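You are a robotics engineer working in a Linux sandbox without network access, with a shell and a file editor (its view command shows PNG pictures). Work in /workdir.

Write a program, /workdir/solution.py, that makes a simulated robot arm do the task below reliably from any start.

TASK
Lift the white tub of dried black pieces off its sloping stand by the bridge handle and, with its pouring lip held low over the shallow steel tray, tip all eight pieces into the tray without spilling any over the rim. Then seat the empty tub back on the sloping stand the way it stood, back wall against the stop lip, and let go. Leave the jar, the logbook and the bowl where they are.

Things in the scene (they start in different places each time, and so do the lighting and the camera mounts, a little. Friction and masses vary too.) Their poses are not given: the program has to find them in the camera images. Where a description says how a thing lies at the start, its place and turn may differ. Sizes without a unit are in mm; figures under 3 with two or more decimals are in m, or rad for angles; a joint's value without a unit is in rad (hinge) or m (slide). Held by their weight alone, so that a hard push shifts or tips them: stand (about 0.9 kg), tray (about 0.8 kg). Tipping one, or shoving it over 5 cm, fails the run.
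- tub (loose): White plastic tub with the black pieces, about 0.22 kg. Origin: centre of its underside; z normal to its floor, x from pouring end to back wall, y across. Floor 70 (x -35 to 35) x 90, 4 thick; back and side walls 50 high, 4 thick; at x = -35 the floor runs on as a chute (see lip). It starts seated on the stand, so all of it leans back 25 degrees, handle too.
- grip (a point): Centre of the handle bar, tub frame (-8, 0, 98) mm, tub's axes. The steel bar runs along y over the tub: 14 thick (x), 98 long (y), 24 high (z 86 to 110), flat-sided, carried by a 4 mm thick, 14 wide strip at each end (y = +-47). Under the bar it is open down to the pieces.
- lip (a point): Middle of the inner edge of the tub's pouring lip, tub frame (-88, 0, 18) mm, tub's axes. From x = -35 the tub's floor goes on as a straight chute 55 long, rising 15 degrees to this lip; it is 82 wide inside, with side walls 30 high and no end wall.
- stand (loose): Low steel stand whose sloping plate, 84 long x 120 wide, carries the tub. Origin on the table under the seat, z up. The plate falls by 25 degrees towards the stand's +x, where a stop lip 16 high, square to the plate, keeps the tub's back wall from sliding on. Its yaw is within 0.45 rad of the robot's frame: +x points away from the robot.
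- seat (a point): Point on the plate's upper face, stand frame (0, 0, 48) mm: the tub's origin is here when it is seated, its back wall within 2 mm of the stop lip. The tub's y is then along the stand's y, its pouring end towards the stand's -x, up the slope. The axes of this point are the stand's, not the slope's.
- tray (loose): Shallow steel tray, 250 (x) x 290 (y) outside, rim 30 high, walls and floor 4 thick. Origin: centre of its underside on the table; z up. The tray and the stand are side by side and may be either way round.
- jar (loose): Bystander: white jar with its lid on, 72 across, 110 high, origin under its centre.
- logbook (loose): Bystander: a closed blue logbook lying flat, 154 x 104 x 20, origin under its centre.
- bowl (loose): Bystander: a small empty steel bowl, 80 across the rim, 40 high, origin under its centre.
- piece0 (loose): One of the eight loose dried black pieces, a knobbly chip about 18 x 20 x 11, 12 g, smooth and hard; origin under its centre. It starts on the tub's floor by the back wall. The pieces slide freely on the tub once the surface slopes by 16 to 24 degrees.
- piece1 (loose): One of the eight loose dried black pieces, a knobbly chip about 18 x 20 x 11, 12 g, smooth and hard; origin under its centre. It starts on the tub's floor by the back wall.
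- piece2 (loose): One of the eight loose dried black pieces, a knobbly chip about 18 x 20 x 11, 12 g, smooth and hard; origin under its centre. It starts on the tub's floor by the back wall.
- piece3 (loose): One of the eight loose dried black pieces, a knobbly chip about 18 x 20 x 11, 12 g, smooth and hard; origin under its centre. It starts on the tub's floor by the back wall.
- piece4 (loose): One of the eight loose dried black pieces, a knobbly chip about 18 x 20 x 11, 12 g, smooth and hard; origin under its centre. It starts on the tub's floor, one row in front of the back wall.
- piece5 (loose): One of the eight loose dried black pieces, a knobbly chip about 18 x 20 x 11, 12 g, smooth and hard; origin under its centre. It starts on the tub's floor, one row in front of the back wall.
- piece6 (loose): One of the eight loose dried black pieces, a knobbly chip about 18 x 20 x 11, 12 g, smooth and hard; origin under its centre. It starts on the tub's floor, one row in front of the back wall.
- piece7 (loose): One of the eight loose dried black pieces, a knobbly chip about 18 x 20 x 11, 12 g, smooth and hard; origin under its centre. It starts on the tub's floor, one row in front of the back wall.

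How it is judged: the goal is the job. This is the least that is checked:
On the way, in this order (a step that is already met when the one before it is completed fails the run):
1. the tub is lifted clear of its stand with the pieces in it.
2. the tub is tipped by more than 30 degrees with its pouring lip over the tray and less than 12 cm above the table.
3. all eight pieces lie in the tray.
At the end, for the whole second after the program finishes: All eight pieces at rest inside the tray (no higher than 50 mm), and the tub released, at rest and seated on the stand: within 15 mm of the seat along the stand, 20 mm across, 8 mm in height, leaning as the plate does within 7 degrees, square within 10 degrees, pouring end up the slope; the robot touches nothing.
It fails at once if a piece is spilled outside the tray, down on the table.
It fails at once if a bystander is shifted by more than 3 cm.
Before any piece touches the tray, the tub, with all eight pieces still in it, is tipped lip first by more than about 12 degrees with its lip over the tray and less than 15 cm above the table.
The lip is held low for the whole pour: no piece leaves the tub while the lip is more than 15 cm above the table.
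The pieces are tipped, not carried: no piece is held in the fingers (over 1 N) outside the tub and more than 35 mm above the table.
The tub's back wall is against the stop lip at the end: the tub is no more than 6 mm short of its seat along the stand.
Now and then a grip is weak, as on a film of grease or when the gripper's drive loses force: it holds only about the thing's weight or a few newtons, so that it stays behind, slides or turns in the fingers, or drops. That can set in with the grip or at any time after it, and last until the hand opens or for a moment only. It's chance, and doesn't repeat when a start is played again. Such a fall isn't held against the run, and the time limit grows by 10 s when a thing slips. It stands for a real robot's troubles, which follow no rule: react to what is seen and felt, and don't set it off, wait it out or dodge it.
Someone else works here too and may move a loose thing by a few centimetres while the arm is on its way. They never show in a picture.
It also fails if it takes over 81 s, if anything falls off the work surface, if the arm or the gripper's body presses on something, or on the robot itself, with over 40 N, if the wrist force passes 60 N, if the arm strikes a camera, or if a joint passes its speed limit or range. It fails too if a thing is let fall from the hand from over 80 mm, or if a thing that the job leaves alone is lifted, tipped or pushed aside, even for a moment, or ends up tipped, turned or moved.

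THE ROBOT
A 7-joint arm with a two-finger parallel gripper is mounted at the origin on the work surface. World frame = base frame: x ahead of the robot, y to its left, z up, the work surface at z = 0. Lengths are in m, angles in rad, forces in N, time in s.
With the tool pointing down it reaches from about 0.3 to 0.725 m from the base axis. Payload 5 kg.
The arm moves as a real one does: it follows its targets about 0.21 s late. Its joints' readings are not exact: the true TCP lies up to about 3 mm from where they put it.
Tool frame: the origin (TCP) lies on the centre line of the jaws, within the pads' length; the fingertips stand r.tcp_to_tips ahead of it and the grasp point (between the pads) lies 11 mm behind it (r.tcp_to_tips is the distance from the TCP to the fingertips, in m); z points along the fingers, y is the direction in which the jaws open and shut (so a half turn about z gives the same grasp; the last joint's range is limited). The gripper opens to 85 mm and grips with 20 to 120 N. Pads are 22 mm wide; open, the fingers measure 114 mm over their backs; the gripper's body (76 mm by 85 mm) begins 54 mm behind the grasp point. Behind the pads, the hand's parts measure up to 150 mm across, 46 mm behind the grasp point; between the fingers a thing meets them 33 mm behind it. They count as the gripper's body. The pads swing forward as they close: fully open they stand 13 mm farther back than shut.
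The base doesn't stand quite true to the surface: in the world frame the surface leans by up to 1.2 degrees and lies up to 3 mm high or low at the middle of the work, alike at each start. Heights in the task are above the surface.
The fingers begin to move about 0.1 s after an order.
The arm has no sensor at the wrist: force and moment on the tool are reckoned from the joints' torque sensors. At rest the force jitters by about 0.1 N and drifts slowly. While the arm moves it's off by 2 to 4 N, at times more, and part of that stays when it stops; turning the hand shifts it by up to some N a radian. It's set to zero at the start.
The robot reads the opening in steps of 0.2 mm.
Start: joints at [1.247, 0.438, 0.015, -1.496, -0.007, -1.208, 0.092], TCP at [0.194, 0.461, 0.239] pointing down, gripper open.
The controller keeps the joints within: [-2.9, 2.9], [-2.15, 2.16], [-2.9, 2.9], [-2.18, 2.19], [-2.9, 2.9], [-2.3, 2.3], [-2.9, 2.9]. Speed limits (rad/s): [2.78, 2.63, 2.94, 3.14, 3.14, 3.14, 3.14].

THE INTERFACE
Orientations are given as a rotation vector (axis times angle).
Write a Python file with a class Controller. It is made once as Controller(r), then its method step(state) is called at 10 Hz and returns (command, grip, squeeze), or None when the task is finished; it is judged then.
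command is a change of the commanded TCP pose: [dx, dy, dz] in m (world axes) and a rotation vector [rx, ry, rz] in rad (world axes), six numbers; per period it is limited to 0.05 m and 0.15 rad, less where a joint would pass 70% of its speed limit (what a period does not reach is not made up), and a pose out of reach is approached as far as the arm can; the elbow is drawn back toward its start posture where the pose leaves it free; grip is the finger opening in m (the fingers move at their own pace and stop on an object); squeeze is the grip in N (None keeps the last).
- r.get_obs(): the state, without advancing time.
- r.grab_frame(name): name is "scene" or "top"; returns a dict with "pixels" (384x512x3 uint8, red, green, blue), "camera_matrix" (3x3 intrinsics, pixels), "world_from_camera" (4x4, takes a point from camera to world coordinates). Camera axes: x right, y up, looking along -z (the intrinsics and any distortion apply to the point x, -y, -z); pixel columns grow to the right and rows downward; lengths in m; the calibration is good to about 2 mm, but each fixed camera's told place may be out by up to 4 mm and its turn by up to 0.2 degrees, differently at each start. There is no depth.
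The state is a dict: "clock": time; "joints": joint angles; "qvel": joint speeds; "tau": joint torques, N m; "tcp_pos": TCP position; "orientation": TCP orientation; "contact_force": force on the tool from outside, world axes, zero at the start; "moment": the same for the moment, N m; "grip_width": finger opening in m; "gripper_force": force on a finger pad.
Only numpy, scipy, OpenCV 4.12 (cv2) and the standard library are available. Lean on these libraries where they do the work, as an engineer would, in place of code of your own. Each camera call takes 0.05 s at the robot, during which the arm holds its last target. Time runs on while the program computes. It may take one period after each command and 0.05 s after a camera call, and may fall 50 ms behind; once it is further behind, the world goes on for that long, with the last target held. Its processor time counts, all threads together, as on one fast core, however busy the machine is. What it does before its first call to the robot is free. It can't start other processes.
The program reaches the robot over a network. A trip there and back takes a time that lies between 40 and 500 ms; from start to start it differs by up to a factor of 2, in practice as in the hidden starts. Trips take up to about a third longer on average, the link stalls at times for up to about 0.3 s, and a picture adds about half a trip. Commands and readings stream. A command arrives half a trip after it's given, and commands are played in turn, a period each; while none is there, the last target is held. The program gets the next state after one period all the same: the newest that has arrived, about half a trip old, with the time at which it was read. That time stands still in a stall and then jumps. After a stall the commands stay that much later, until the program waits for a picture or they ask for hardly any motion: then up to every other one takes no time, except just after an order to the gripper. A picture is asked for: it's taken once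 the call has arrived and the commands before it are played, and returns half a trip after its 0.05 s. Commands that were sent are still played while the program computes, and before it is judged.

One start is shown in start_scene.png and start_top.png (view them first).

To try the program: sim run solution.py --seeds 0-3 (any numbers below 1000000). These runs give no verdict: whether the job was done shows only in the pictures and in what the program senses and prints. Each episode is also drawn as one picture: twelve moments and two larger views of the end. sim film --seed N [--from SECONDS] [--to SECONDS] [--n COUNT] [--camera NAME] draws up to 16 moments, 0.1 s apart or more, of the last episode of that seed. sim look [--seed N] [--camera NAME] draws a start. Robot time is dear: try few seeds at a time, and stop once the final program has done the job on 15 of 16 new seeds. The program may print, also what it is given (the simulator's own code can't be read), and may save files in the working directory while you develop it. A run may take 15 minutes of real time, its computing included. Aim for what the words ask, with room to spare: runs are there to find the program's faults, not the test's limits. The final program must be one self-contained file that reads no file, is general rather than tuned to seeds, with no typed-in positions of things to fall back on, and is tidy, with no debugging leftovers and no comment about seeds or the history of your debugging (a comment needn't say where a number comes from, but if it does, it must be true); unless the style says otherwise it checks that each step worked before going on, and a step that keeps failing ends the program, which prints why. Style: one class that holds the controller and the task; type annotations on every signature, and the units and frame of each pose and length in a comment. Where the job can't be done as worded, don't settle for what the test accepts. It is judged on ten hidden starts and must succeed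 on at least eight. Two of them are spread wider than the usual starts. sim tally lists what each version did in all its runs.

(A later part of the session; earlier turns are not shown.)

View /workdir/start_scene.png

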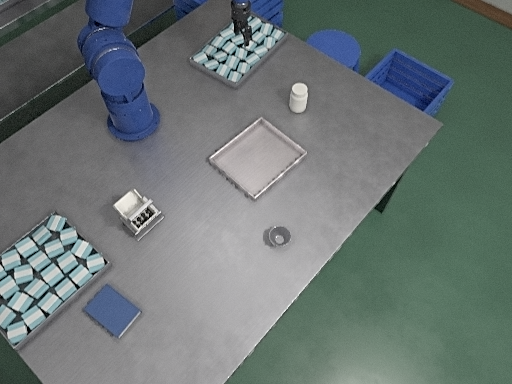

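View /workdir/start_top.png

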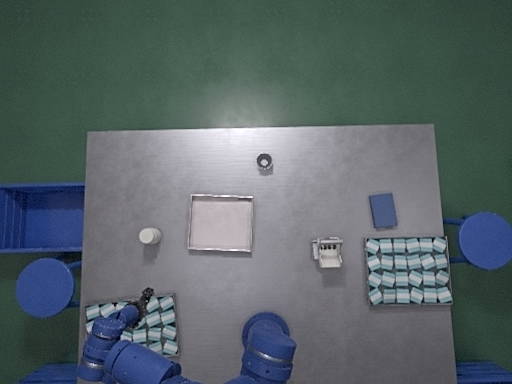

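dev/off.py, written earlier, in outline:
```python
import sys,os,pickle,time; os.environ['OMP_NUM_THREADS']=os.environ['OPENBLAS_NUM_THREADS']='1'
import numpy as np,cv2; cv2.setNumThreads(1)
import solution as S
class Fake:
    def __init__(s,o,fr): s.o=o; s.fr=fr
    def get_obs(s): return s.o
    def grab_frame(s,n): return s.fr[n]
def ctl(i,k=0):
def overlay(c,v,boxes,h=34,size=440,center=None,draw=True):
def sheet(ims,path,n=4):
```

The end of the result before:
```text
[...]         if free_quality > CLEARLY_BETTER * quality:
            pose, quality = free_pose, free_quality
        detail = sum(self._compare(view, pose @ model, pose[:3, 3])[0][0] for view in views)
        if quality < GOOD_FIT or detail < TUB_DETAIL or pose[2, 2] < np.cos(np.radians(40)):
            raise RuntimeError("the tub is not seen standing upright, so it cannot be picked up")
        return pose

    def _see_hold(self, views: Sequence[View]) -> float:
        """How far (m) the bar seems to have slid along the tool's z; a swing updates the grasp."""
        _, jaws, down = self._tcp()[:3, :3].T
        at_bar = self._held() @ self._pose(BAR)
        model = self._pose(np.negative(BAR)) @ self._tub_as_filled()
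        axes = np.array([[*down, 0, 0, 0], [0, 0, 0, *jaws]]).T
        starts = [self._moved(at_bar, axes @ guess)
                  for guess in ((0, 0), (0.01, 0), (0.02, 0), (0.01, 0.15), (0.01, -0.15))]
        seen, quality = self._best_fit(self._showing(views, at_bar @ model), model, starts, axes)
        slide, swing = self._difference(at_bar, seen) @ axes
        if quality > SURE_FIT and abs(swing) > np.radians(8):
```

```bash
cd /workdir && sim run solution.py --seeds 100-103
```

```text
seed 100: ran (43.78 s, 2.92 s of it while the program computed)
  peaks (forces smoothed over 0.04 s; joint_speed as a share of its limit): {'wrist_N': 12.98, 'joint_speed': 0.41}
  printed:
    41.4 s: done: the pieces are in the tray and the empty tub is seated.
seed 101: ran (44.05 s, 2.8 s of it while the program computed)
  peaks (forces smoothed over 0.04 s; joint_speed as a share of its limit): {'wrist_N': 11.71, 'joint_speed': 0.45}
  printed:
    41.7 s: done: the pieces are in the tray and the empty tub is seated.
seed 102: ran (46.4 s, 2.83 s of it while the program computed)
  peaks (forces smoothed over 0.04 s; joint_speed as a share of its limit): {'wrist_N': 13.33, 'joint_speed': 0.45}; upsets: ['tray was moved 26 mm at 15.0 s']
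  printed:
    16.3 s: the tray has moved by 22 mm.
    43.8 s: done: the pieces are in the tray and the empty tub is seated.
seed 103: ran (45.51 s, 2.55 s of it while the program computed)
  peaks (forces smoothed over 0.04 s; joint_speed as a share of its limit): {'wrist_N': 12.73, 'joint_speed': 0.44}; upsets: ['tray was moved 18 mm at 15.3 s']
  printed:
    43.0 s: done: the pieces are in the tray and the empty tub is seated.
seed 100 drawn, picture: /workdir/pics/film_41_100.png
seed 101 drawn, picture: /workdir/pics/film_41_101.png
seed 102 drawn, picture: /workdir/pics/film_41_102.png
seed 103 drawn, picture: /workdir/pics/film_41_103.png
4 run
```

```bash
cd /workdir && sim film --seed 100 --n 2 --camera top; sim film --seed 100 --n 2 --camera scene; python -c "
import cv2,glob
for f in sorted(glob.glob('pics/part_*_100.png')): print(f,cv2.imread(f).shape)"
```

```text
picture: /workdir/pics/part_2_100.png
picture: /workdir/pics/part_3_100.png
pics/part_2_100.png (450, 1200, 3)
pics/part_3_100.png (450, 1200, 3)
```

```bash
cd /workdir && cat > dev/ends.py <<'E'
# start/end close-ups of finished episodes, from `sim film`
import sys,subprocess,cv2,numpy as np
rows=[]
for seed in sys.argv[2:]:
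    row=[]
    for cam,(x0,y0,w,h) in (('top',(130,150,320,160)),('scene',(130,90,290,250))):
        f=subprocess.run(['sim','film','--seed',seed,'--n','2','--camera',cam],capture_output=True,text=True).stdout.split()[-1]
        im=cv2.imread(f); a,b=im[:,:600],im[:,600:]
        cv2.imwrite(f'/workdir/pics/se_{seed}_{cam}.png',im)
        crop=lambda i:cv2.resize(i[y0:y0+h,x0:x0+w],(int(w*400/h),400),interpolation=cv2.INTER_CUBIC)
        if cam=='top':
            # end picture, and start (red) over end (cyan): anything that moved shows coloured fringes
            g=lambda i:cv2.cvtColor(i,cv2.COLOR_BGR2GRAY)
            row+=[crop(np.dstack([g(b),g(b),g(a)]))]
        else: row+=[crop(a),crop(b)]
    r=np.hstack(row); r=np.clip(r*(215/np.percentile(r,97)),0,255).astype(np.uint8); cv2.putText(r,seed,(5,20),0,.7,(0,255,255),2); rows.append(r)
cv2.imwrite(sys.argv[1],np.vstack(rows))
E
python dev/ends.py pics/e1.png 100 101 102 103
```

View /workdir/pics/e1.png

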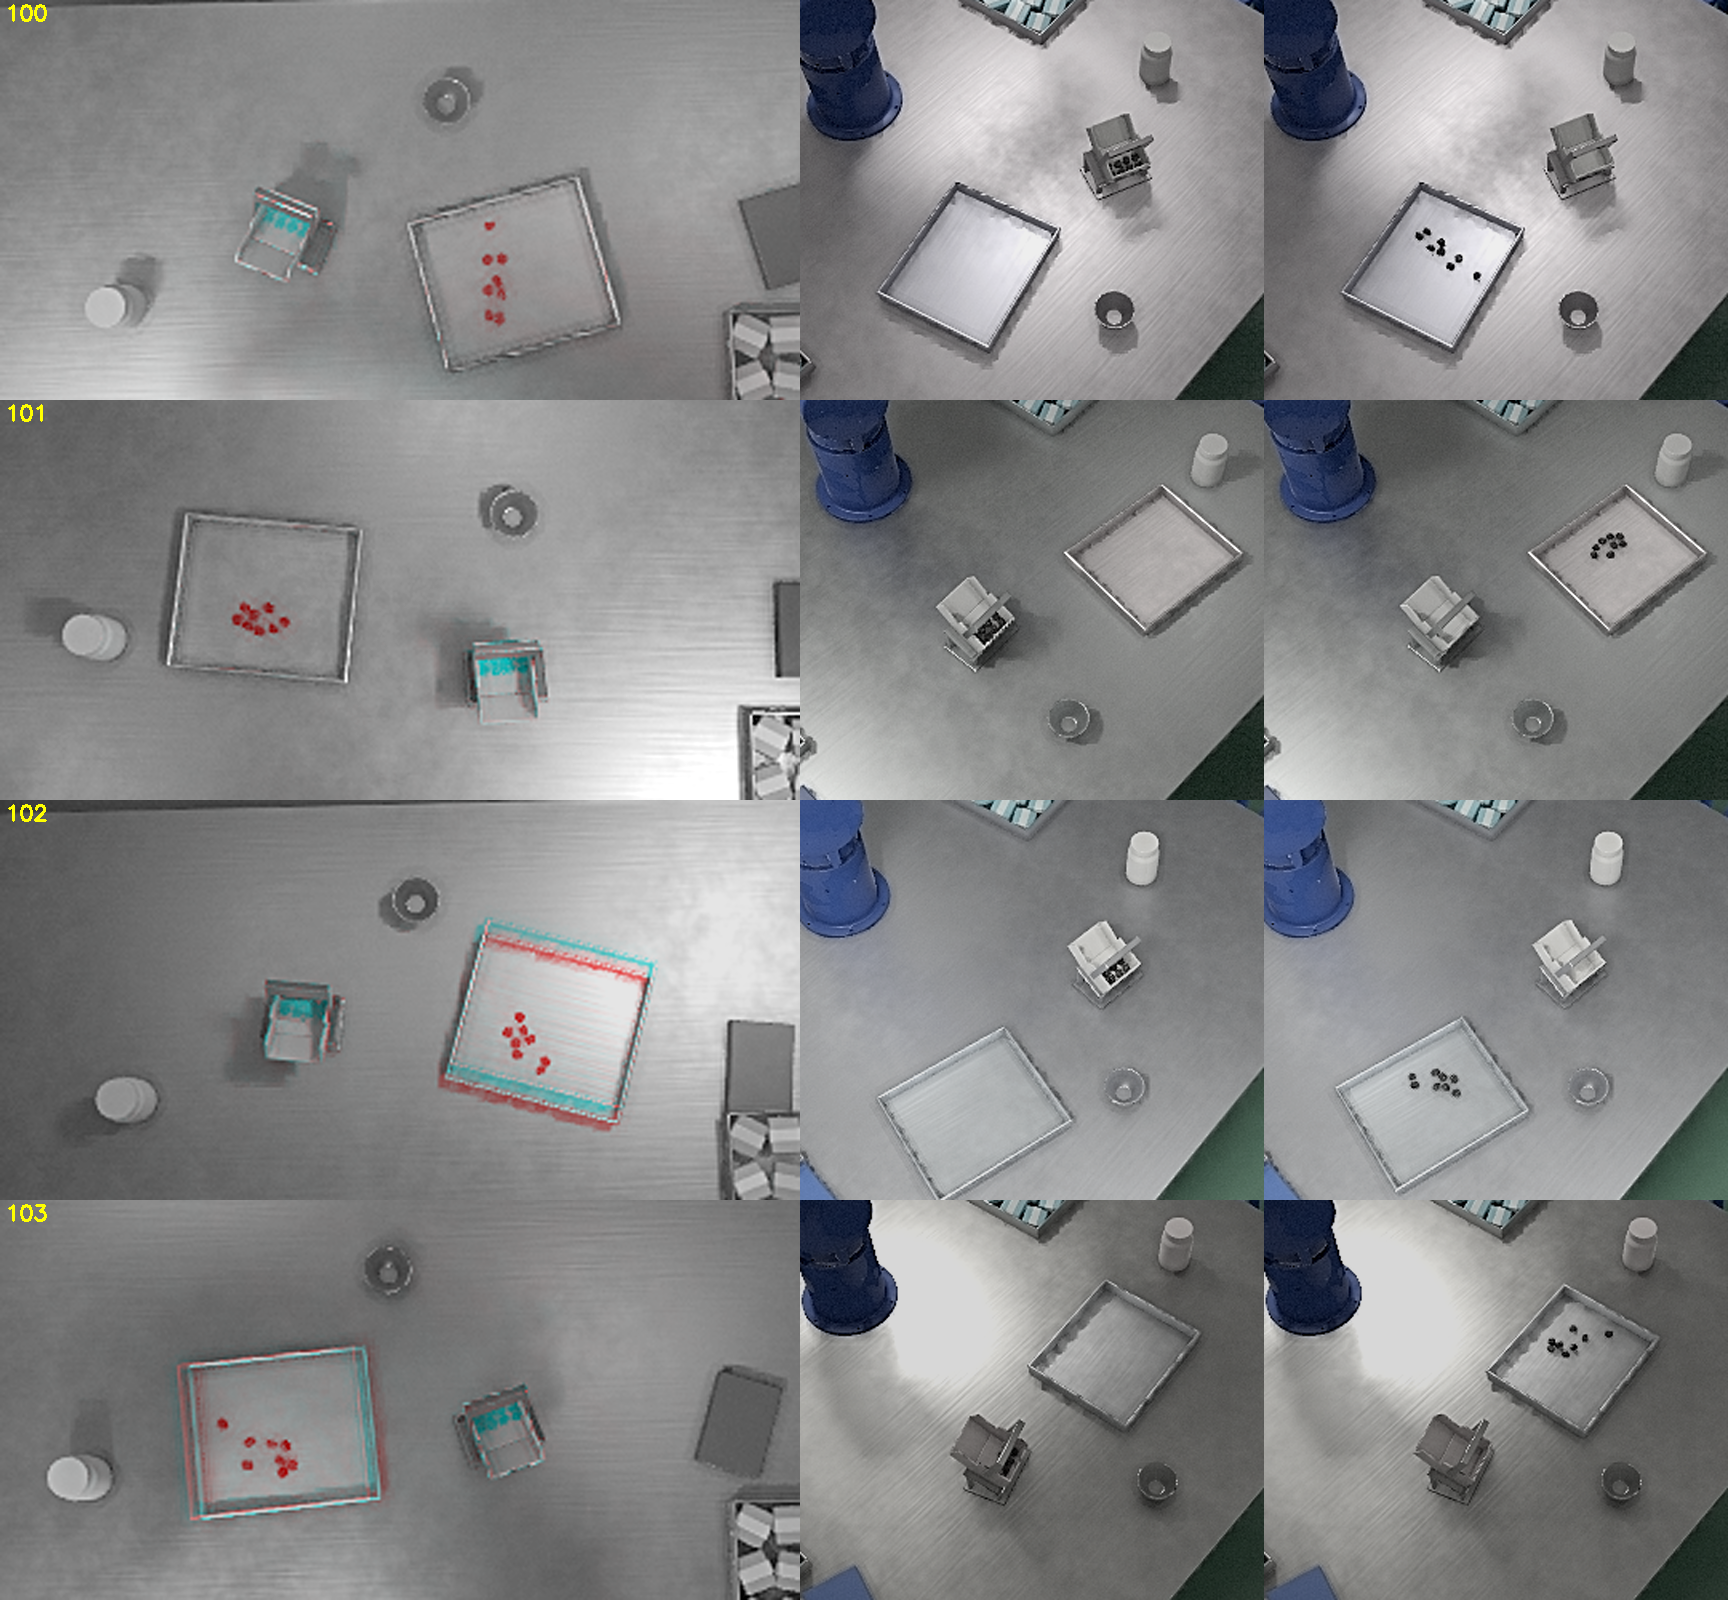

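```bash
cd /workdir && sim run solution.py --seeds 104-107 | grep -v drawn; python dev/ends.py pics/e2.png 104 105 106 107
```

View /workdir/pics/e2.png

```text
seed 104: ran (44.66 s, 3.01 s of it while the program computed)
  peaks (forces smoothed over 0.04 s; joint_speed as a share of its limit): {'wrist_N': 10.79, 'joint_speed': 0.37}
  printed:
    42.0 s: done: the pieces are in the tray and the empty tub is seated.
seed 105: ran (44.79 s, 2.47 s of it while the program computed)
  peaks (forces smoothed over 0.04 s; joint_speed as a share of its limit): {'wrist_N': 14.61, 'joint_speed': 0.45}; upsets: ['tray was moved 29 mm at 14.9 s']
  printed:
    16.1 s: the tray has moved by 36 mm.
    42.3 s: done: the pieces are in the tray and the empty tub is seated.
seed 106: ran (49.08 s, 3.17 s of it while the program computed)
  peaks (forces smoothed over 0.04 s; joint_speed as a share of its limit): {'wrist_N': 17.99, 'joint_speed': 0.41}
  printed:
    46.5 s: done: the pieces are in the tray and the empty tub is seated.
seed 107: ran (58.55 s, 2.74 s of it while the program computed)
  peaks (forces smoothed over 0.04 s; joint_speed as a share of its limit): {'wrist_N': 13.86, 'joint_speed': 0.47}
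  printed:
    10.4 s: the grip has gone weak.
    56.0 s: done: the pieces are in the tray and the empty tub is seated.
4 run
```

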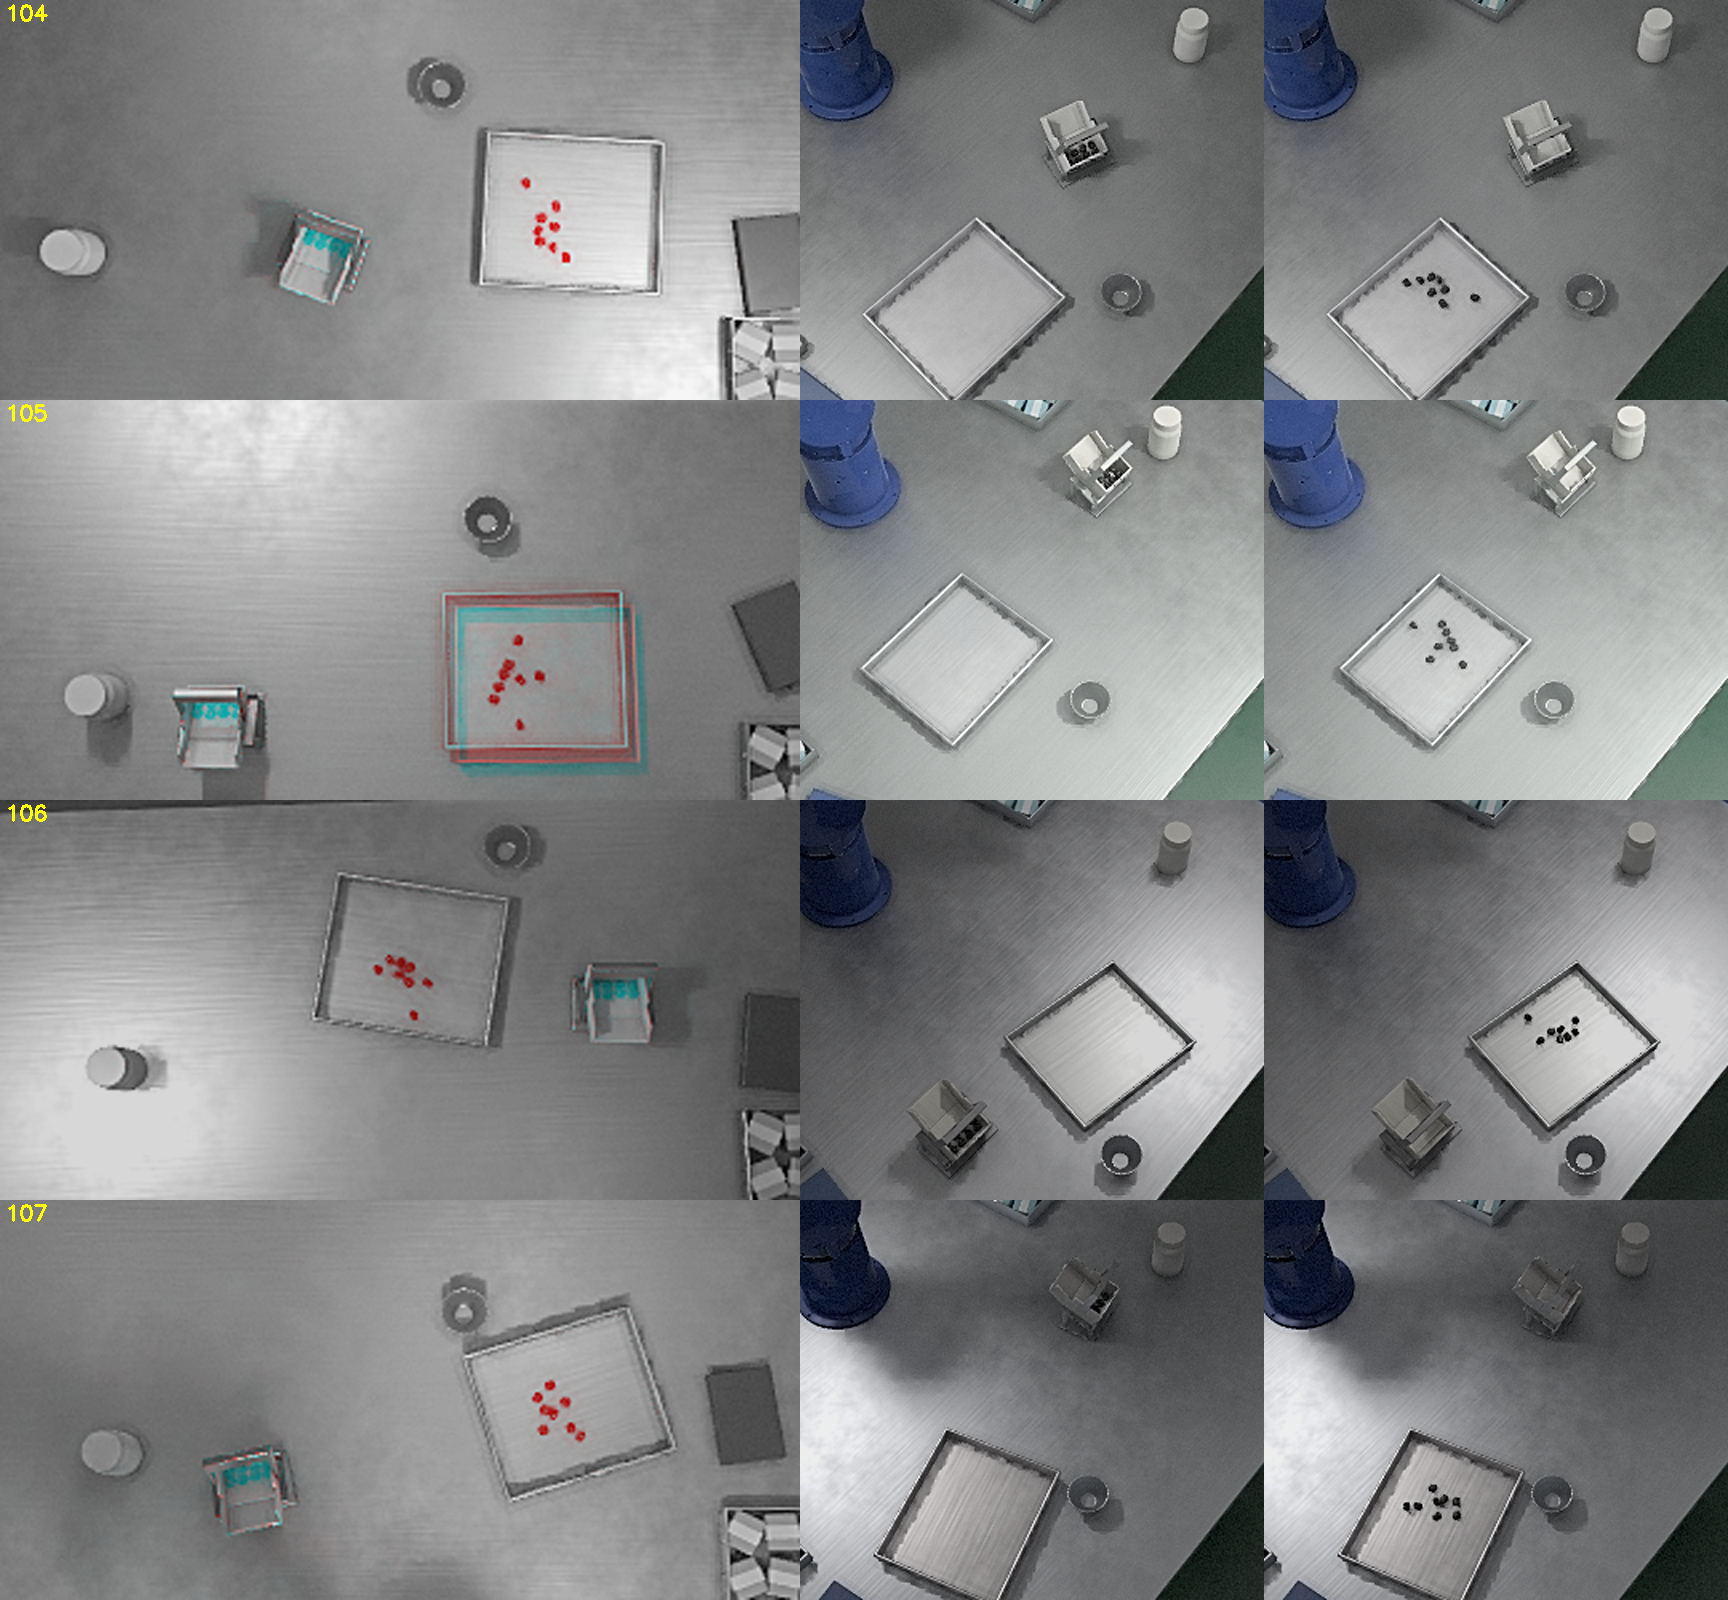

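```bash
cd /workdir && sim run solution.py --seeds 108-111 | grep -v drawn; python dev/ends.py pics/e3.png 108 109 110 111
```

View /workdir/pics/e3.png

```text
seed 108: ran (45.68 s, 3.33 s of it while the program computed)
  peaks (forces smoothed over 0.04 s; joint_speed as a share of its limit): {'wrist_N': 10.54, 'joint_speed': 0.38}; upsets: ['tray was moved 27 mm at 14.4 s']
  printed:
    16.0 s: the tray has moved by 32 mm.
    43.0 s: done: the pieces are in the tray and the empty tub is seated.
seed 109: ran (46.88 s, 2.83 s of it while the program computed)
  peaks (forces smoothed over 0.04 s; joint_speed as a share of its limit): {'wrist_N': 14.57, 'joint_speed': 0.49}
  printed:
    44.4 s: done: the pieces are in the tray and the empty tub is seated.
seed 110: ran (46.49 s, 3.28 s of it while the program computed)
  peaks (forces smoothed over 0.04 s; joint_speed as a share of its limit): {'wrist_N': 14.97, 'joint_speed': 0.5}
  printed:
    43.8 s: done: the pieces are in the tray and the empty tub is seated.
seed 111: ran (45.16 s, 2.52 s of it while the program computed)
  peaks (forces smoothed over 0.04 s; joint_speed as a share of its limit): {'wrist_N': 10.24, 'joint_speed': 0.46}
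  printed:
    42.5 s: done: the pieces are in the tray and the empty tub is seated.
4 run
```

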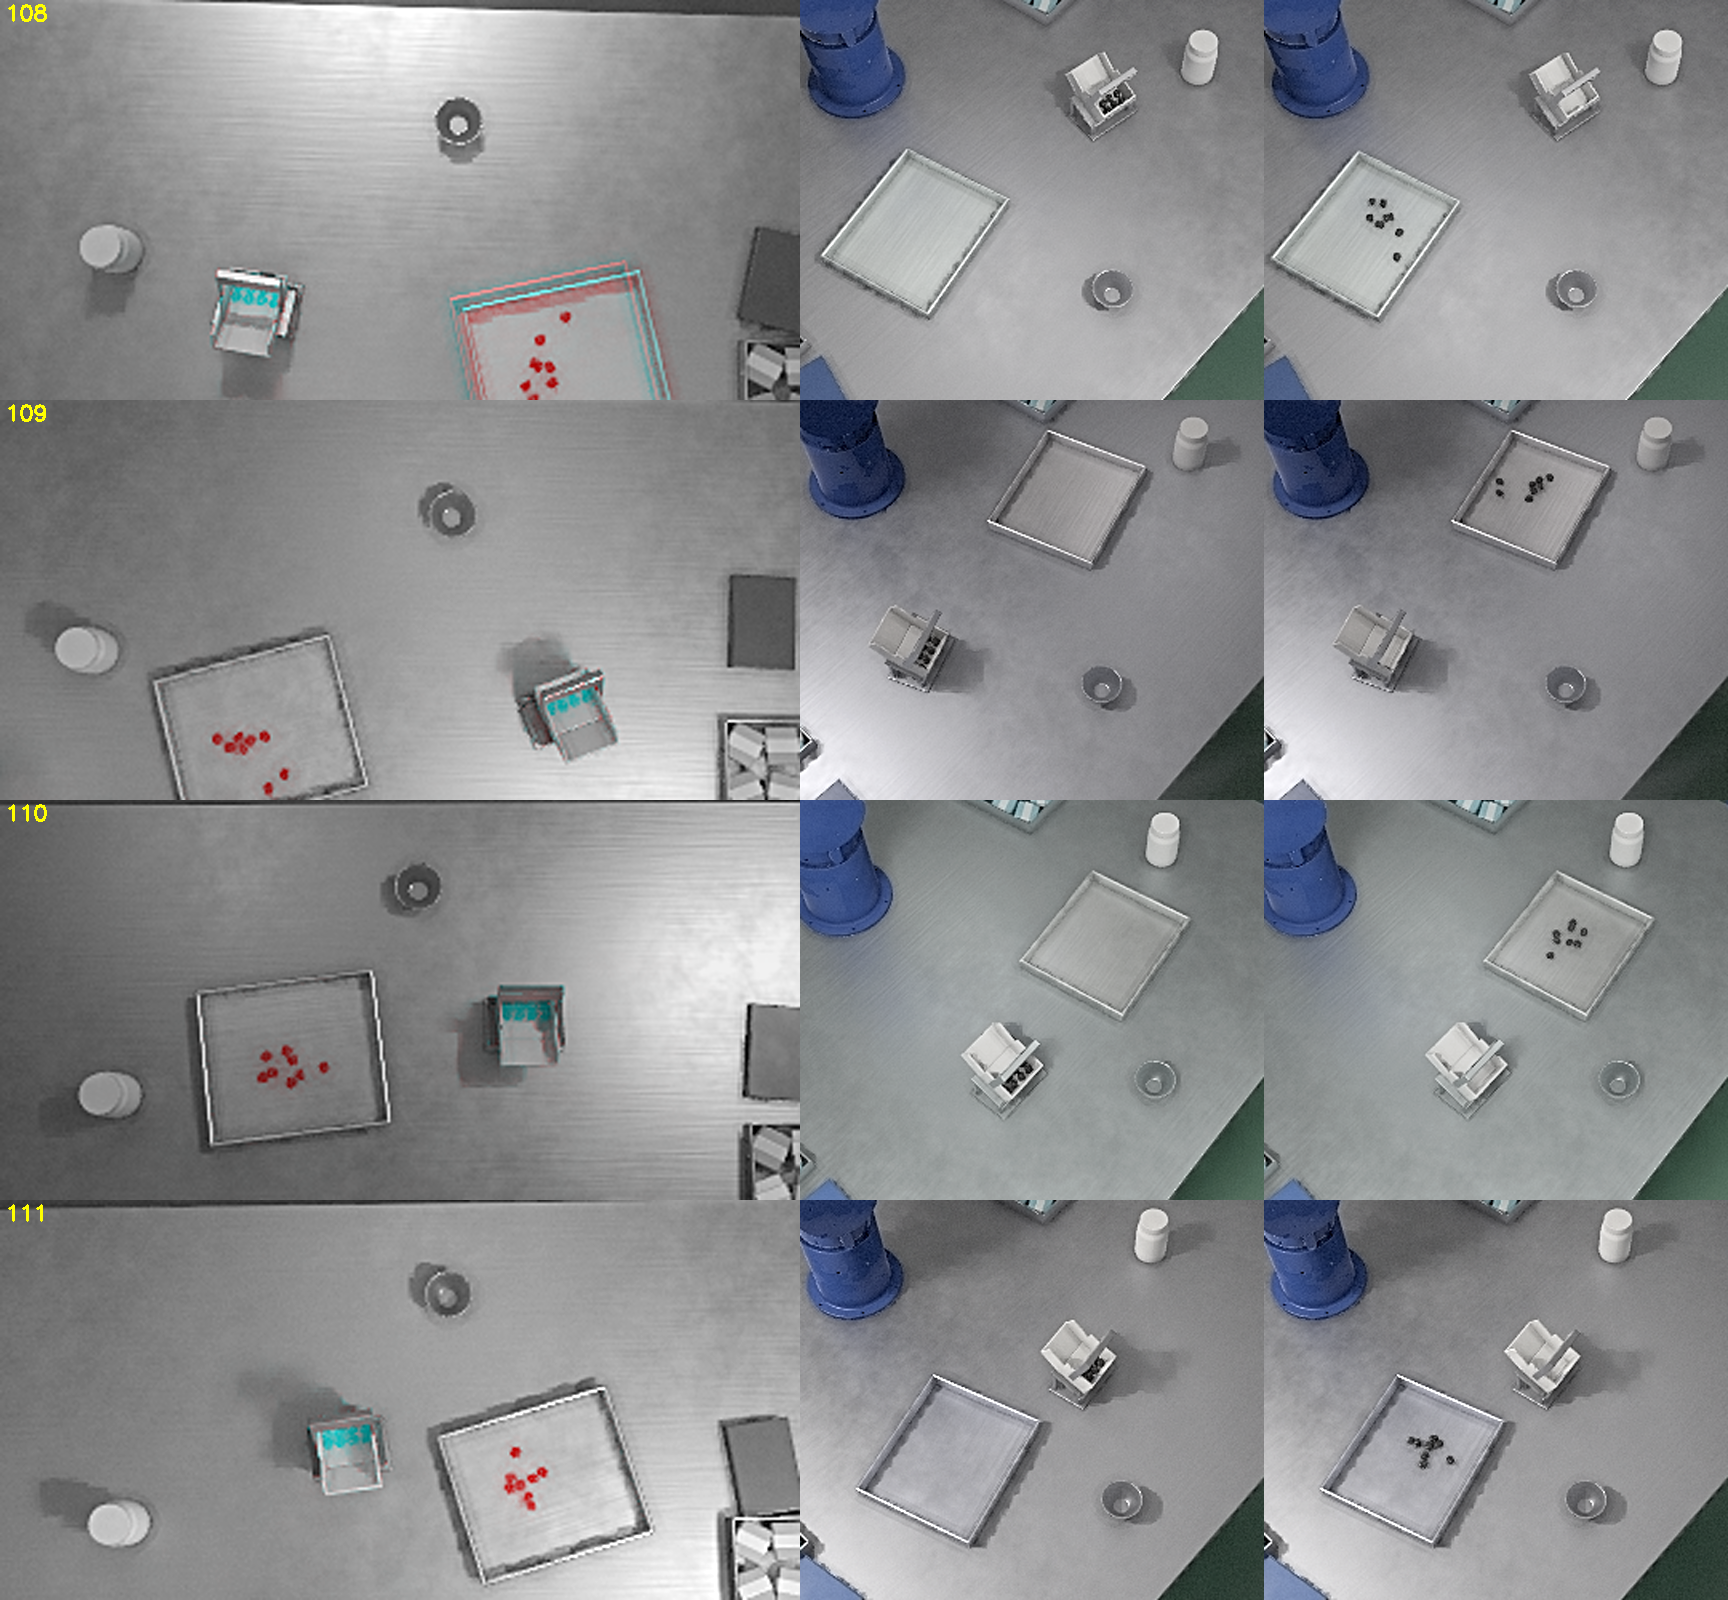

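```bash
cd /workdir && sim run solution.py --seeds 112-115 | grep -v drawn; python dev/ends.py pics/e4.png 112 113 114 115; sim tally
```

View /workdir/pics/e4.png

```text
seed 112: ran (55.53 s, 3.33 s of it while the program computed)
  peaks (forces smoothed over 0.04 s; joint_speed as a share of its limit): {'wrist_N': 13.03, 'joint_speed': 0.45}
  printed:
    10.1 s: the grip has gone weak.
    53.0 s: done: the pieces are in the tray and the empty tub is seated.
seed 113: ran (49.11 s, 3.29 s of it while the program computed)
  peaks (forces smoothed over 0.04 s; joint_speed as a share of its limit): {'wrist_N': 17.47, 'joint_speed': 0.69}
  printed:
    11.0 s: the grip has gone weak.
    32.5 s: the arm does not get to its target.
    37.9 s: the arm does not get to its target.
    Giving up: the tub is not seen standing upright, so it cannot be picked up.
seed 114: ran (47.35 s, 3.25 s of it while the program computed)
  peaks (forces smoothed over 0.04 s; joint_speed as a share of its limit): {'wrist_N': 12.15, 'joint_speed': 0.45}
  printed:
    44.8 s: done: the pieces are in the tray and the empty tub is seated.
seed 115: ran (45.44 s, 3.27 s of it while the program computed)
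  peaks (forces smoothed over 0.04 s; joint_speed as a share of its limit): {'wrist_N': 10.83, 'joint_speed': 0.44}
  printed:
    43.0 s: done: the pieces are in the tray and the empty tub is seated.
4 run
version 1, dev/collect.py: 2 runs, on seeds 0-1; peak wrist force 0 N, highest fall 0 mm, largest shift of a thing to be left alone 0 mm
version 2, dev/collect.py: 10 runs, on seeds 2-11; peak wrist force 0 N, highest fall 0 mm, largest shift of a thing to be left alone 0 mm
version 3, dev/explore.py: 1 runs, on seeds 3; peak wrist force 44 N, highest fall 12 mm, largest shift of a thing to be left alone 0 mm
version 4, dev/wrap.py: 2 runs, on seeds 1,10; peak wrist force 14 N, highest fall 18 mm, largest shift of a thing to be left alone 0 mm
version 5, dev/wrap.py: 6 runs, on seeds 1-5,10; peak wrist force 57 N, highest fall 31 mm, largest shift of a thing to be left alone 0 mm
version 6, dev/x1.py: 1 runs, on seeds 10; peak wrist force 13 N, highest fall 0 mm, largest shift of a thing to be left alone 0 mm
version 7, dev/x1.py: 2 runs, on seeds 5,10; peak wrist force 14 N, highest fall 0 mm, largest shift of a thing to be left alone 0 mm
version 8, dev/wrap.py: 4 runs, on seeds 6-9; peak wrist force 12 N, highest fall 35 mm, largest shift of a thing to be left alone 0 mm
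version 9, dev/emu.py: 8 runs, on seeds 0,3-4,10-11; peak wrist force 15 N, highest fall 56 mm, largest shift of a thing to be left alone 0 mm
version 10, dev/short.py: 1 runs, on seeds 2; peak wrist force 15 N, highest fall 24 mm, largest shift of a thing to be left alone 0 mm
version 11, solution.py as it stands: 16 runs, on seeds 100-115; peak wrist force 18 N, highest fall 39 mm, largest shift of a thing to be left alone 0 mm
```

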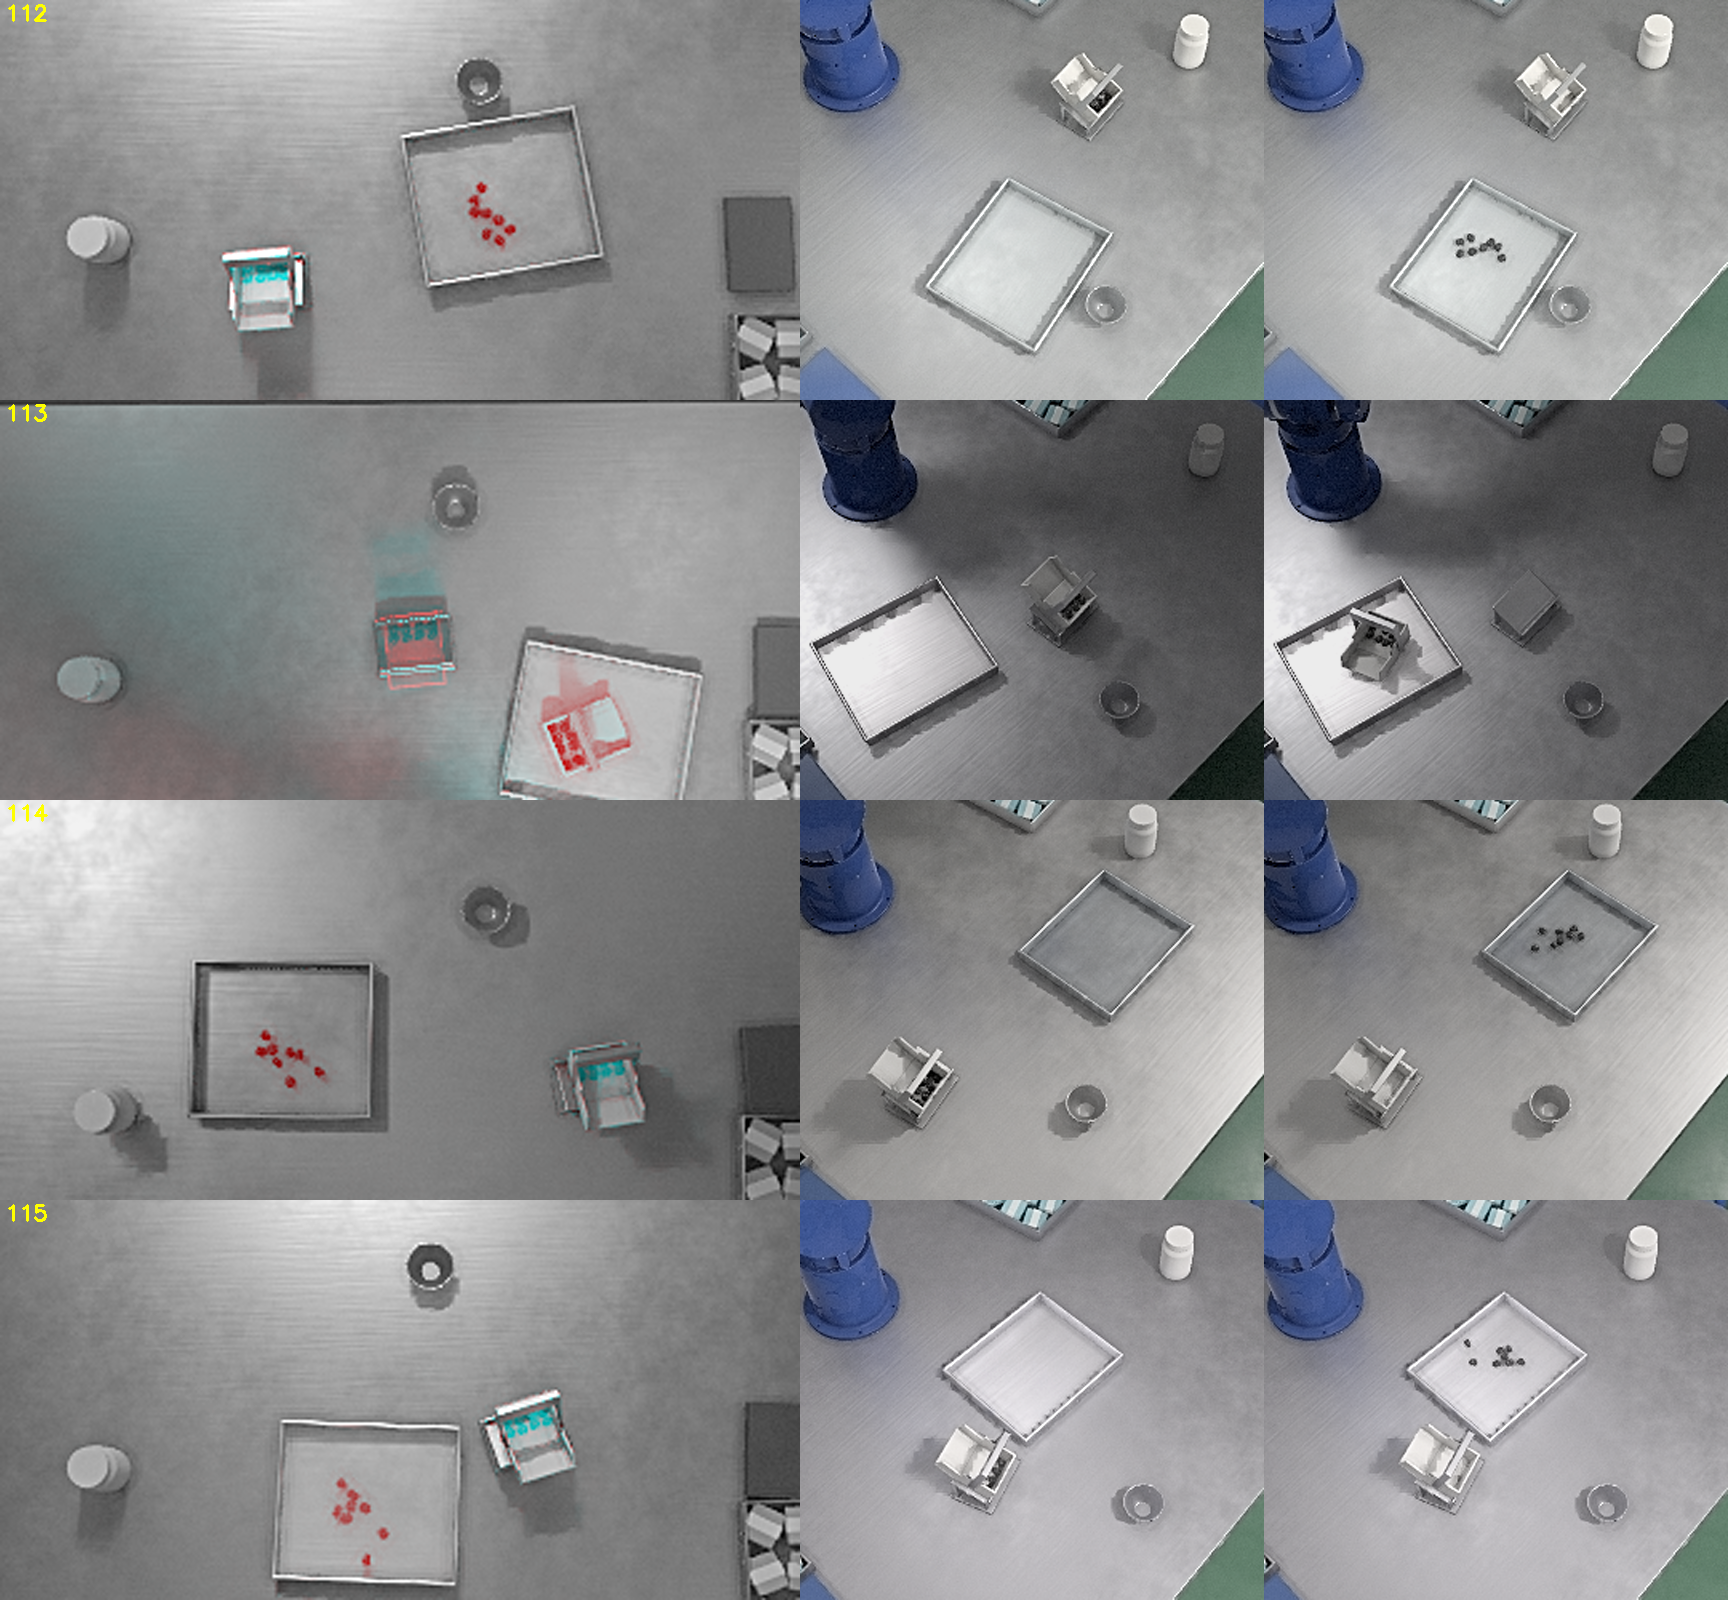

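```bash
cd /workdir && sim film --seed 113 --from 24 --to 42 --n 12 --camera scene
```

```text
picture: /workdir/pics/part_36_113.png
```

View /workdir/pics/part_36_113.png

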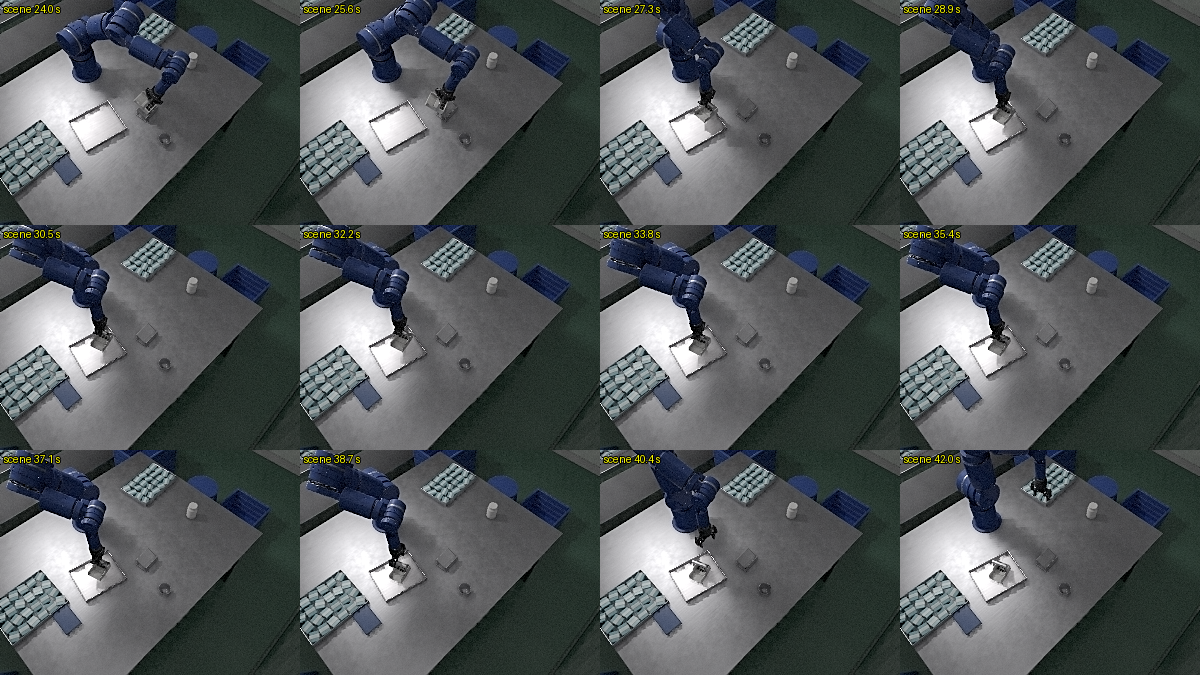

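```bash
cd /workdir/dev && cat > t21.py <<'E'
from off import *
c=ctl(0); c.grasp=c._astride(np.eye(4),0,S.SHALLOW)
def world(px,z):
    out=[]
    for i in range(12):
        k=ctl(i); v=k._look()[1]; d=np.linalg.solve(v['projection'][:,:3],[*px,1]); out.append(v['eye']+d*(z-v['eye'][2])/d[2])
    return np.mean(out,0)[:2],np.std(out,0)[:2]
f=512/600
print('tray',world((f*(598/2.5+130),f*(335/2.5+150)),.03),'stand',world((f*(415/2.5+130),f*(240/2.5+150)),.04))
for x in (.36,.38,.40,.42,.44,.46):
  for y in (-.1,-.15,-.2,-.25):
    c.tray=c._pose((x,y,0)); h=c._pour_heading(0.05)
    J=np.array([c._joints(c._pouring(h,t)) for t in (0,S.POUR_TILT)])
    print(x,y,round(np.hypot(x,y),2),'h',round(h,2),J[0],J[1])
E
python t21.py; cat kin2.py | head -60
```

```text
tray (array([ 0.42, -0.23]), array([0.01, 0.01])) stand (array([0.57, 0.06]), array([0.01, 0.01]))
0.36 -0.1 0.37 h -2.11 [-0.35  0.26  0.   -2.06  0.   -0.83  0.19] [ 0.35  0.81  0.   -1.71 -0.53 -1.43  1.19]
0.36 -0.15 0.39 h -2.23 [-0.47  0.29  0.   -2.01  0.   -0.84  0.19] [ 0.21  0.83  0.   -1.66 -0.54 -1.44  1.17]
0.36 -0.2 0.41 h -2.11 [-0.58  0.37  0.   -1.89  0.   -0.88 -0.05] [ 0.15  0.78  0.   -1.8  -0.68 -1.32  1.13]
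0.36 -0.25 0.44 h 1.85 [-0.37  0.3   0.   -1.99  0.   -0.85  2.49] [-0.82  1.13  0.   -0.83  0.4  -2.    2.05]
0.38 -0.1 0.39 h -1.99 [-0.34  0.31  0.   -1.98  0.   -0.85  0.08] [ 0.38  0.8   0.   -1.74 -0.59 -1.38  1.16]
0.38 -0.15 0.41 h -1.99 [-0.45  0.36  0.   -1.91  0.   -0.88 -0.04] [ 0.28  0.78  0.   -1.8  -0.67 -1.32  1.14]
0.38 -0.2 0.43 h -1.99 [-0.56  0.42  0.   -1.82 -0.   -0.91 -0.14] [ 0.18  0.77  0.   -1.84 -0.75 -1.26  1.11]
0.38 -0.25 0.45 h 1.85 [-0.35  0.34  0.   -1.94  0.   -0.86  2.51] [-0.8   1.16  0.   -0.75  0.43 -2.04  2.09]
0.4 -0.1 0.41 h -1.87 [-0.32  0.37  0.   -1.9   0.   -0.88 -0.02] [ 0.41  0.79  0.   -1.77 -0.67 -1.33  1.13]
0.4 -0.15 0.43 h -1.87 [-0.43  0.41  0.   -1.82  0.   -0.91 -0.13] [ 0.31  0.77  0.   -1.84 -0.75 -1.27  1.12]
0.4 -0.2 0.45 h -1.87 [-0.53  0.46  0.   -1.74  0.   -0.94 -0.23] [ 0.2   0.75  0.   -1.88 -0.83 -1.21  1.1 ]
0.4 -0.25 0.47 h 1.85 [-0.34  0.37  0.   -1.88  0.   -0.88  2.53] [-0.78  1.21  0.   -0.65  0.46 -2.08  2.14]
0.42 -0.1 0.43 h -1.63 [-0.3   0.43  0.   -1.78  0.   -0.92 -0.24] [ 0.46  0.73  0.   -1.94 -0.83 -1.19  1.13]
0.42 -0.15 0.45 h -1.75 [-0.41  0.46  0.   -1.74 -0.   -0.94 -0.23] [ 0.33  0.75  0.   -1.89 -0.83 -1.21  1.1 ]
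0.42 -0.2 0.47 h -1.75 [-0.5   0.51  0.   -1.65  0.   -0.98 -0.33] [ 0.22  0.73  0.   -1.94 -0.92 -1.15  1.09]
0.42 -0.25 0.49 h -1.75 [-0.59  0.57  0.   -1.55  0.   -1.02 -0.41] [ 0.1   0.72  0.   -1.97 -1.02 -1.09  1.08]
0.44 -0.1 0.45 h -1.63 [-0.29  0.47  0.   -1.72 -0.   -0.95 -0.23] [ 0.44  0.76  0.   -1.87 -0.83 -1.21  1.09]
0.44 -0.15 0.46 h -1.63 [-0.39  0.51  0.   -1.65  0.   -0.98 -0.33] [ 0.33  0.73  0.   -1.94 -0.93 -1.14  1.1 ]
0.44 -0.2 0.48 h -1.63 [-0.48  0.56  0.   -1.57  0.   -1.01 -0.42] [ 0.22  0.71  0.   -1.99 -1.03 -1.09  1.1 ]
0.44 -0.25 0.51 h -1.75 [-0.57  0.6   0.   -1.49  0.   -1.05 -0.39] [ 0.1   0.75  0.   -1.9  -1.   -1.11  1.04]
0.46 -0.1 0.47 h -1.51 [-0.27  0.52  0.   -1.63 -0.   -0.99 -0.33] [ 0.44  0.74  0.   -1.93 -0.93 -1.14  1.09]
0.46 -0.15 0.48 h -1.51 [-0.37  0.56  0.   -1.56  0.   -1.02 -0.43] [ 0.33  0.71  0.   -2.   -1.04 -1.08  1.1 ]
0.46 -0.2 0.5 h -1.63 [-0.46  0.6   0.   -1.5   0.   -1.04 -0.4 ] [ 0.21  0.74  0.   -1.92 -1.02 -1.1   1.06]
0.46 -0.25 0.52 h -1.63 [-0.54  0.65  0.   -1.4   0.   -1.09 -0.48] [ 0.1   0.73  0.   -1.96 -1.11 -1.05  1.05]
import pickle,numpy as np,sys
sys.path.insert(0,'dev')
from vis0 import pose,SEAT
from scipy.spatial.transform import Rotation as Rot
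np.set_printoptions(precision=3,suppress=True,linewidth=200)
for i,T in enumerate(pickle.load(open('data/fits0.pkl','rb'))):
    T=T.copy();T[2,3]=0; t=T@SEAT; out=[]
    g=(t@[-.008,0,.094,1])[:3]
    for p in (25,15,10,5,0):
        z=T[:3,:3]@[np.sin(np.radians(p)),0,np.cos(np.radians(p))]
        out.append(np.linalg.norm(g+.3508*z-[0,0,.331]))
    print(i,round(np.hypot(*g[:2]),3),np.array(out))
log,pics=pickle.load(open('data/explore.pkl','rb'))
F=np.array([l[0]['contact_force'] for l in log]);M=np.array([l[0]['moment'] for l in log]);R=Rot.from_rotvec([l[0]['orientation'] for l in log]).as_matrix()
for d in (0,-.04,-.06,-.07,-.08,-.1,-.12):
    Mw=M+np.cross(d*R[:,:,2],F); print(d,np.diff(Mw[296:336],axis=0).std(0),np.diff(Mw[5:100],axis=0).std(0))
Mw=M+np.cross(-.075*R[:,:,2],F); Mt=np.einsum('nij,ni->nj',R,Mw)
for i in list(range(0,len(log),10)): print(i,log[i][3],Mt[i],F[i].round(1),np.degrees(np.arcsin(-R[i,0,2])).round(0))
```

```bash
cd /workdir/dev && cat > t22.py <<'E'
from off import *
c=ctl(0); c.grasp=c._astride(np.eye(4),0,S.SHALLOW)
def j7(h): return max(c._joints(c._pouring(h,t))[6] for t in (0,S.POUR_TILT))
for name,xs,ys in (('usual',(.40,.65),(.09,.31)),('wide',(.36,.69),(.06,.35))):
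    rng=np.random.default_rng(0); R=[]
    for k in range(250):
        c.tray=c._pose((rng.uniform(*xs),rng.choice([-1,1])*rng.uniform(*ys),0)); w=rng.uniform(-.45,.45)
        S.EASY_HIGH[6]=2.6; h=c._pour_heading(w); S.EASY_HIGH[6]=1.9; h2=c._pour_heading(w)
        R.append([*c.tray[:2,3],w,h,j7(h),h2,j7(h2)])
    R=np.array(R); print(name,[(t,round((R[:,4]>t).mean(),3)) for t in (1.5,1.9,2.1,2.3,2.45)],'changed',(R[:,3]!=R[:,5]).mean())
    print(R[np.argsort(-R[:,4])[:22:2]])
S.EASY_HIGH[6]=2.6
for n in ['a861_0','d5ce_1','b20f_0','0512_0','655e_0','ce09_0','d086_0','be92_0','b284_0','7c2b_0','a661_5','0a53_1']:
    log,_=pickle.load(open(f'/workdir/logs/{n}.pkl','rb')); Q=np.array([l[0]['joints'] for l in log]); print(n,'j3',Q[:,2].min().round(2),Q[:,2].max().round(2),'j7',Q[:,6].min().round(2),Q[:,6].max().round(2))
E
python t22.py
```

```text
usual [(1.5, np.float64(0.016)), (1.9, np.float64(0.016)), (2.1, np.float64(0.016)), (2.3, np.float64(0.016)), (2.45, np.float64(0.016))] changed 0.016
[[ 0.43 -0.16  0.19  1.99  2.6  -1.73  1.08]
 [ 0.4  -0.13  0.42  2.1   2.55 -1.86  1.12]
 [ 0.4  -0.13 -0.13 -1.81  1.12 -1.81  1.12]
 [ 0.43  0.11 -0.39 -1.11  1.12 -1.11  1.12]
 [ 0.42  0.18  0.42 -0.9   1.11 -0.9   1.11]
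 [ 0.44 -0.09 -0.06 -1.62  1.1  -1.62  1.1 ]
 [ 0.42  0.16  0.06 -1.02  1.1  -1.02  1.1 ]
 [ 0.44  0.1   0.2  -1.12  1.1  -1.12  1.1 ]
 [ 0.45 -0.1   0.25 -1.55  1.1  -1.55  1.1 ]
 [ 0.41  0.27  0.37 -0.59  1.09 -0.59  1.09]
 [ 0.47 -0.13  0.08 -1.48  1.09 -1.48  1.09]]
wide [(1.5, np.float64(0.032)), (1.9, np.float64(0.032)), (2.1, np.float64(0.032)), (2.3, np.float64(0.032)), (2.45, np.float64(0.032))] changed 0.032
[[ 0.4  -0.25  0.1   1.78  2.61 -1.82  1.1 ]
 [ 0.69 -0.2  -0.07  0.05  2.56 -0.91  0.93]
 [ 0.63 -0.32  0.1  -0.14  2.52 -1.1   0.95]
 [ 0.39 -0.17  0.34  2.02  2.52 -1.94  1.12]
 [ 0.36 -0.11 -0.13 -2.05  1.18 -2.05  1.18]
 [ 0.37  0.11  0.35 -1.45  1.17 -1.45  1.17]
 [ 0.4   0.08 -0.39 -1.35  1.14 -1.35  1.14]
 [ 0.4   0.08  0.03 -1.41  1.14 -1.41  1.14]
 [ 0.42  0.08  0.2  -1.24  1.13 -1.24  1.13]
 [ 0.41  0.13 -0.04 -1.12  1.13 -1.12  1.13]
 [ 0.38  0.18  0.42 -1.02  1.13 -1.02  1.13]]
a861_0 j3 -0.6 0.41 j7 -0.82 0.76
d5ce_1 j3 -0.54 0.3 j7 -2.22 0.75
b20f_0 j3 -0.46 0.47 j7 -0.77 0.51
0512_0 j3 -0.55 0.22 j7 -2.01 0.68
655e_0 j3 -0.42 0.38 j7 -0.86 0.51
ce09_0 j3 0.01 0.38 j7 -1.49 0.09
d086_0 j3 -0.6 0.45 j7 -0.89 0.7
be92_0 j3 -0.69 0.47 j7 -0.84 0.6
b284_0 j3 -0.44 0.49 j7 -1.16 0.51
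7c2b_0 j3 -0.56 0.36 j7 -1.87 0.71
a661_5 j3 -0.75 0.44 j7 -0.93 0.5
0a53_1 j3 -0.58 0.34 j7 -0.98 0.73
```

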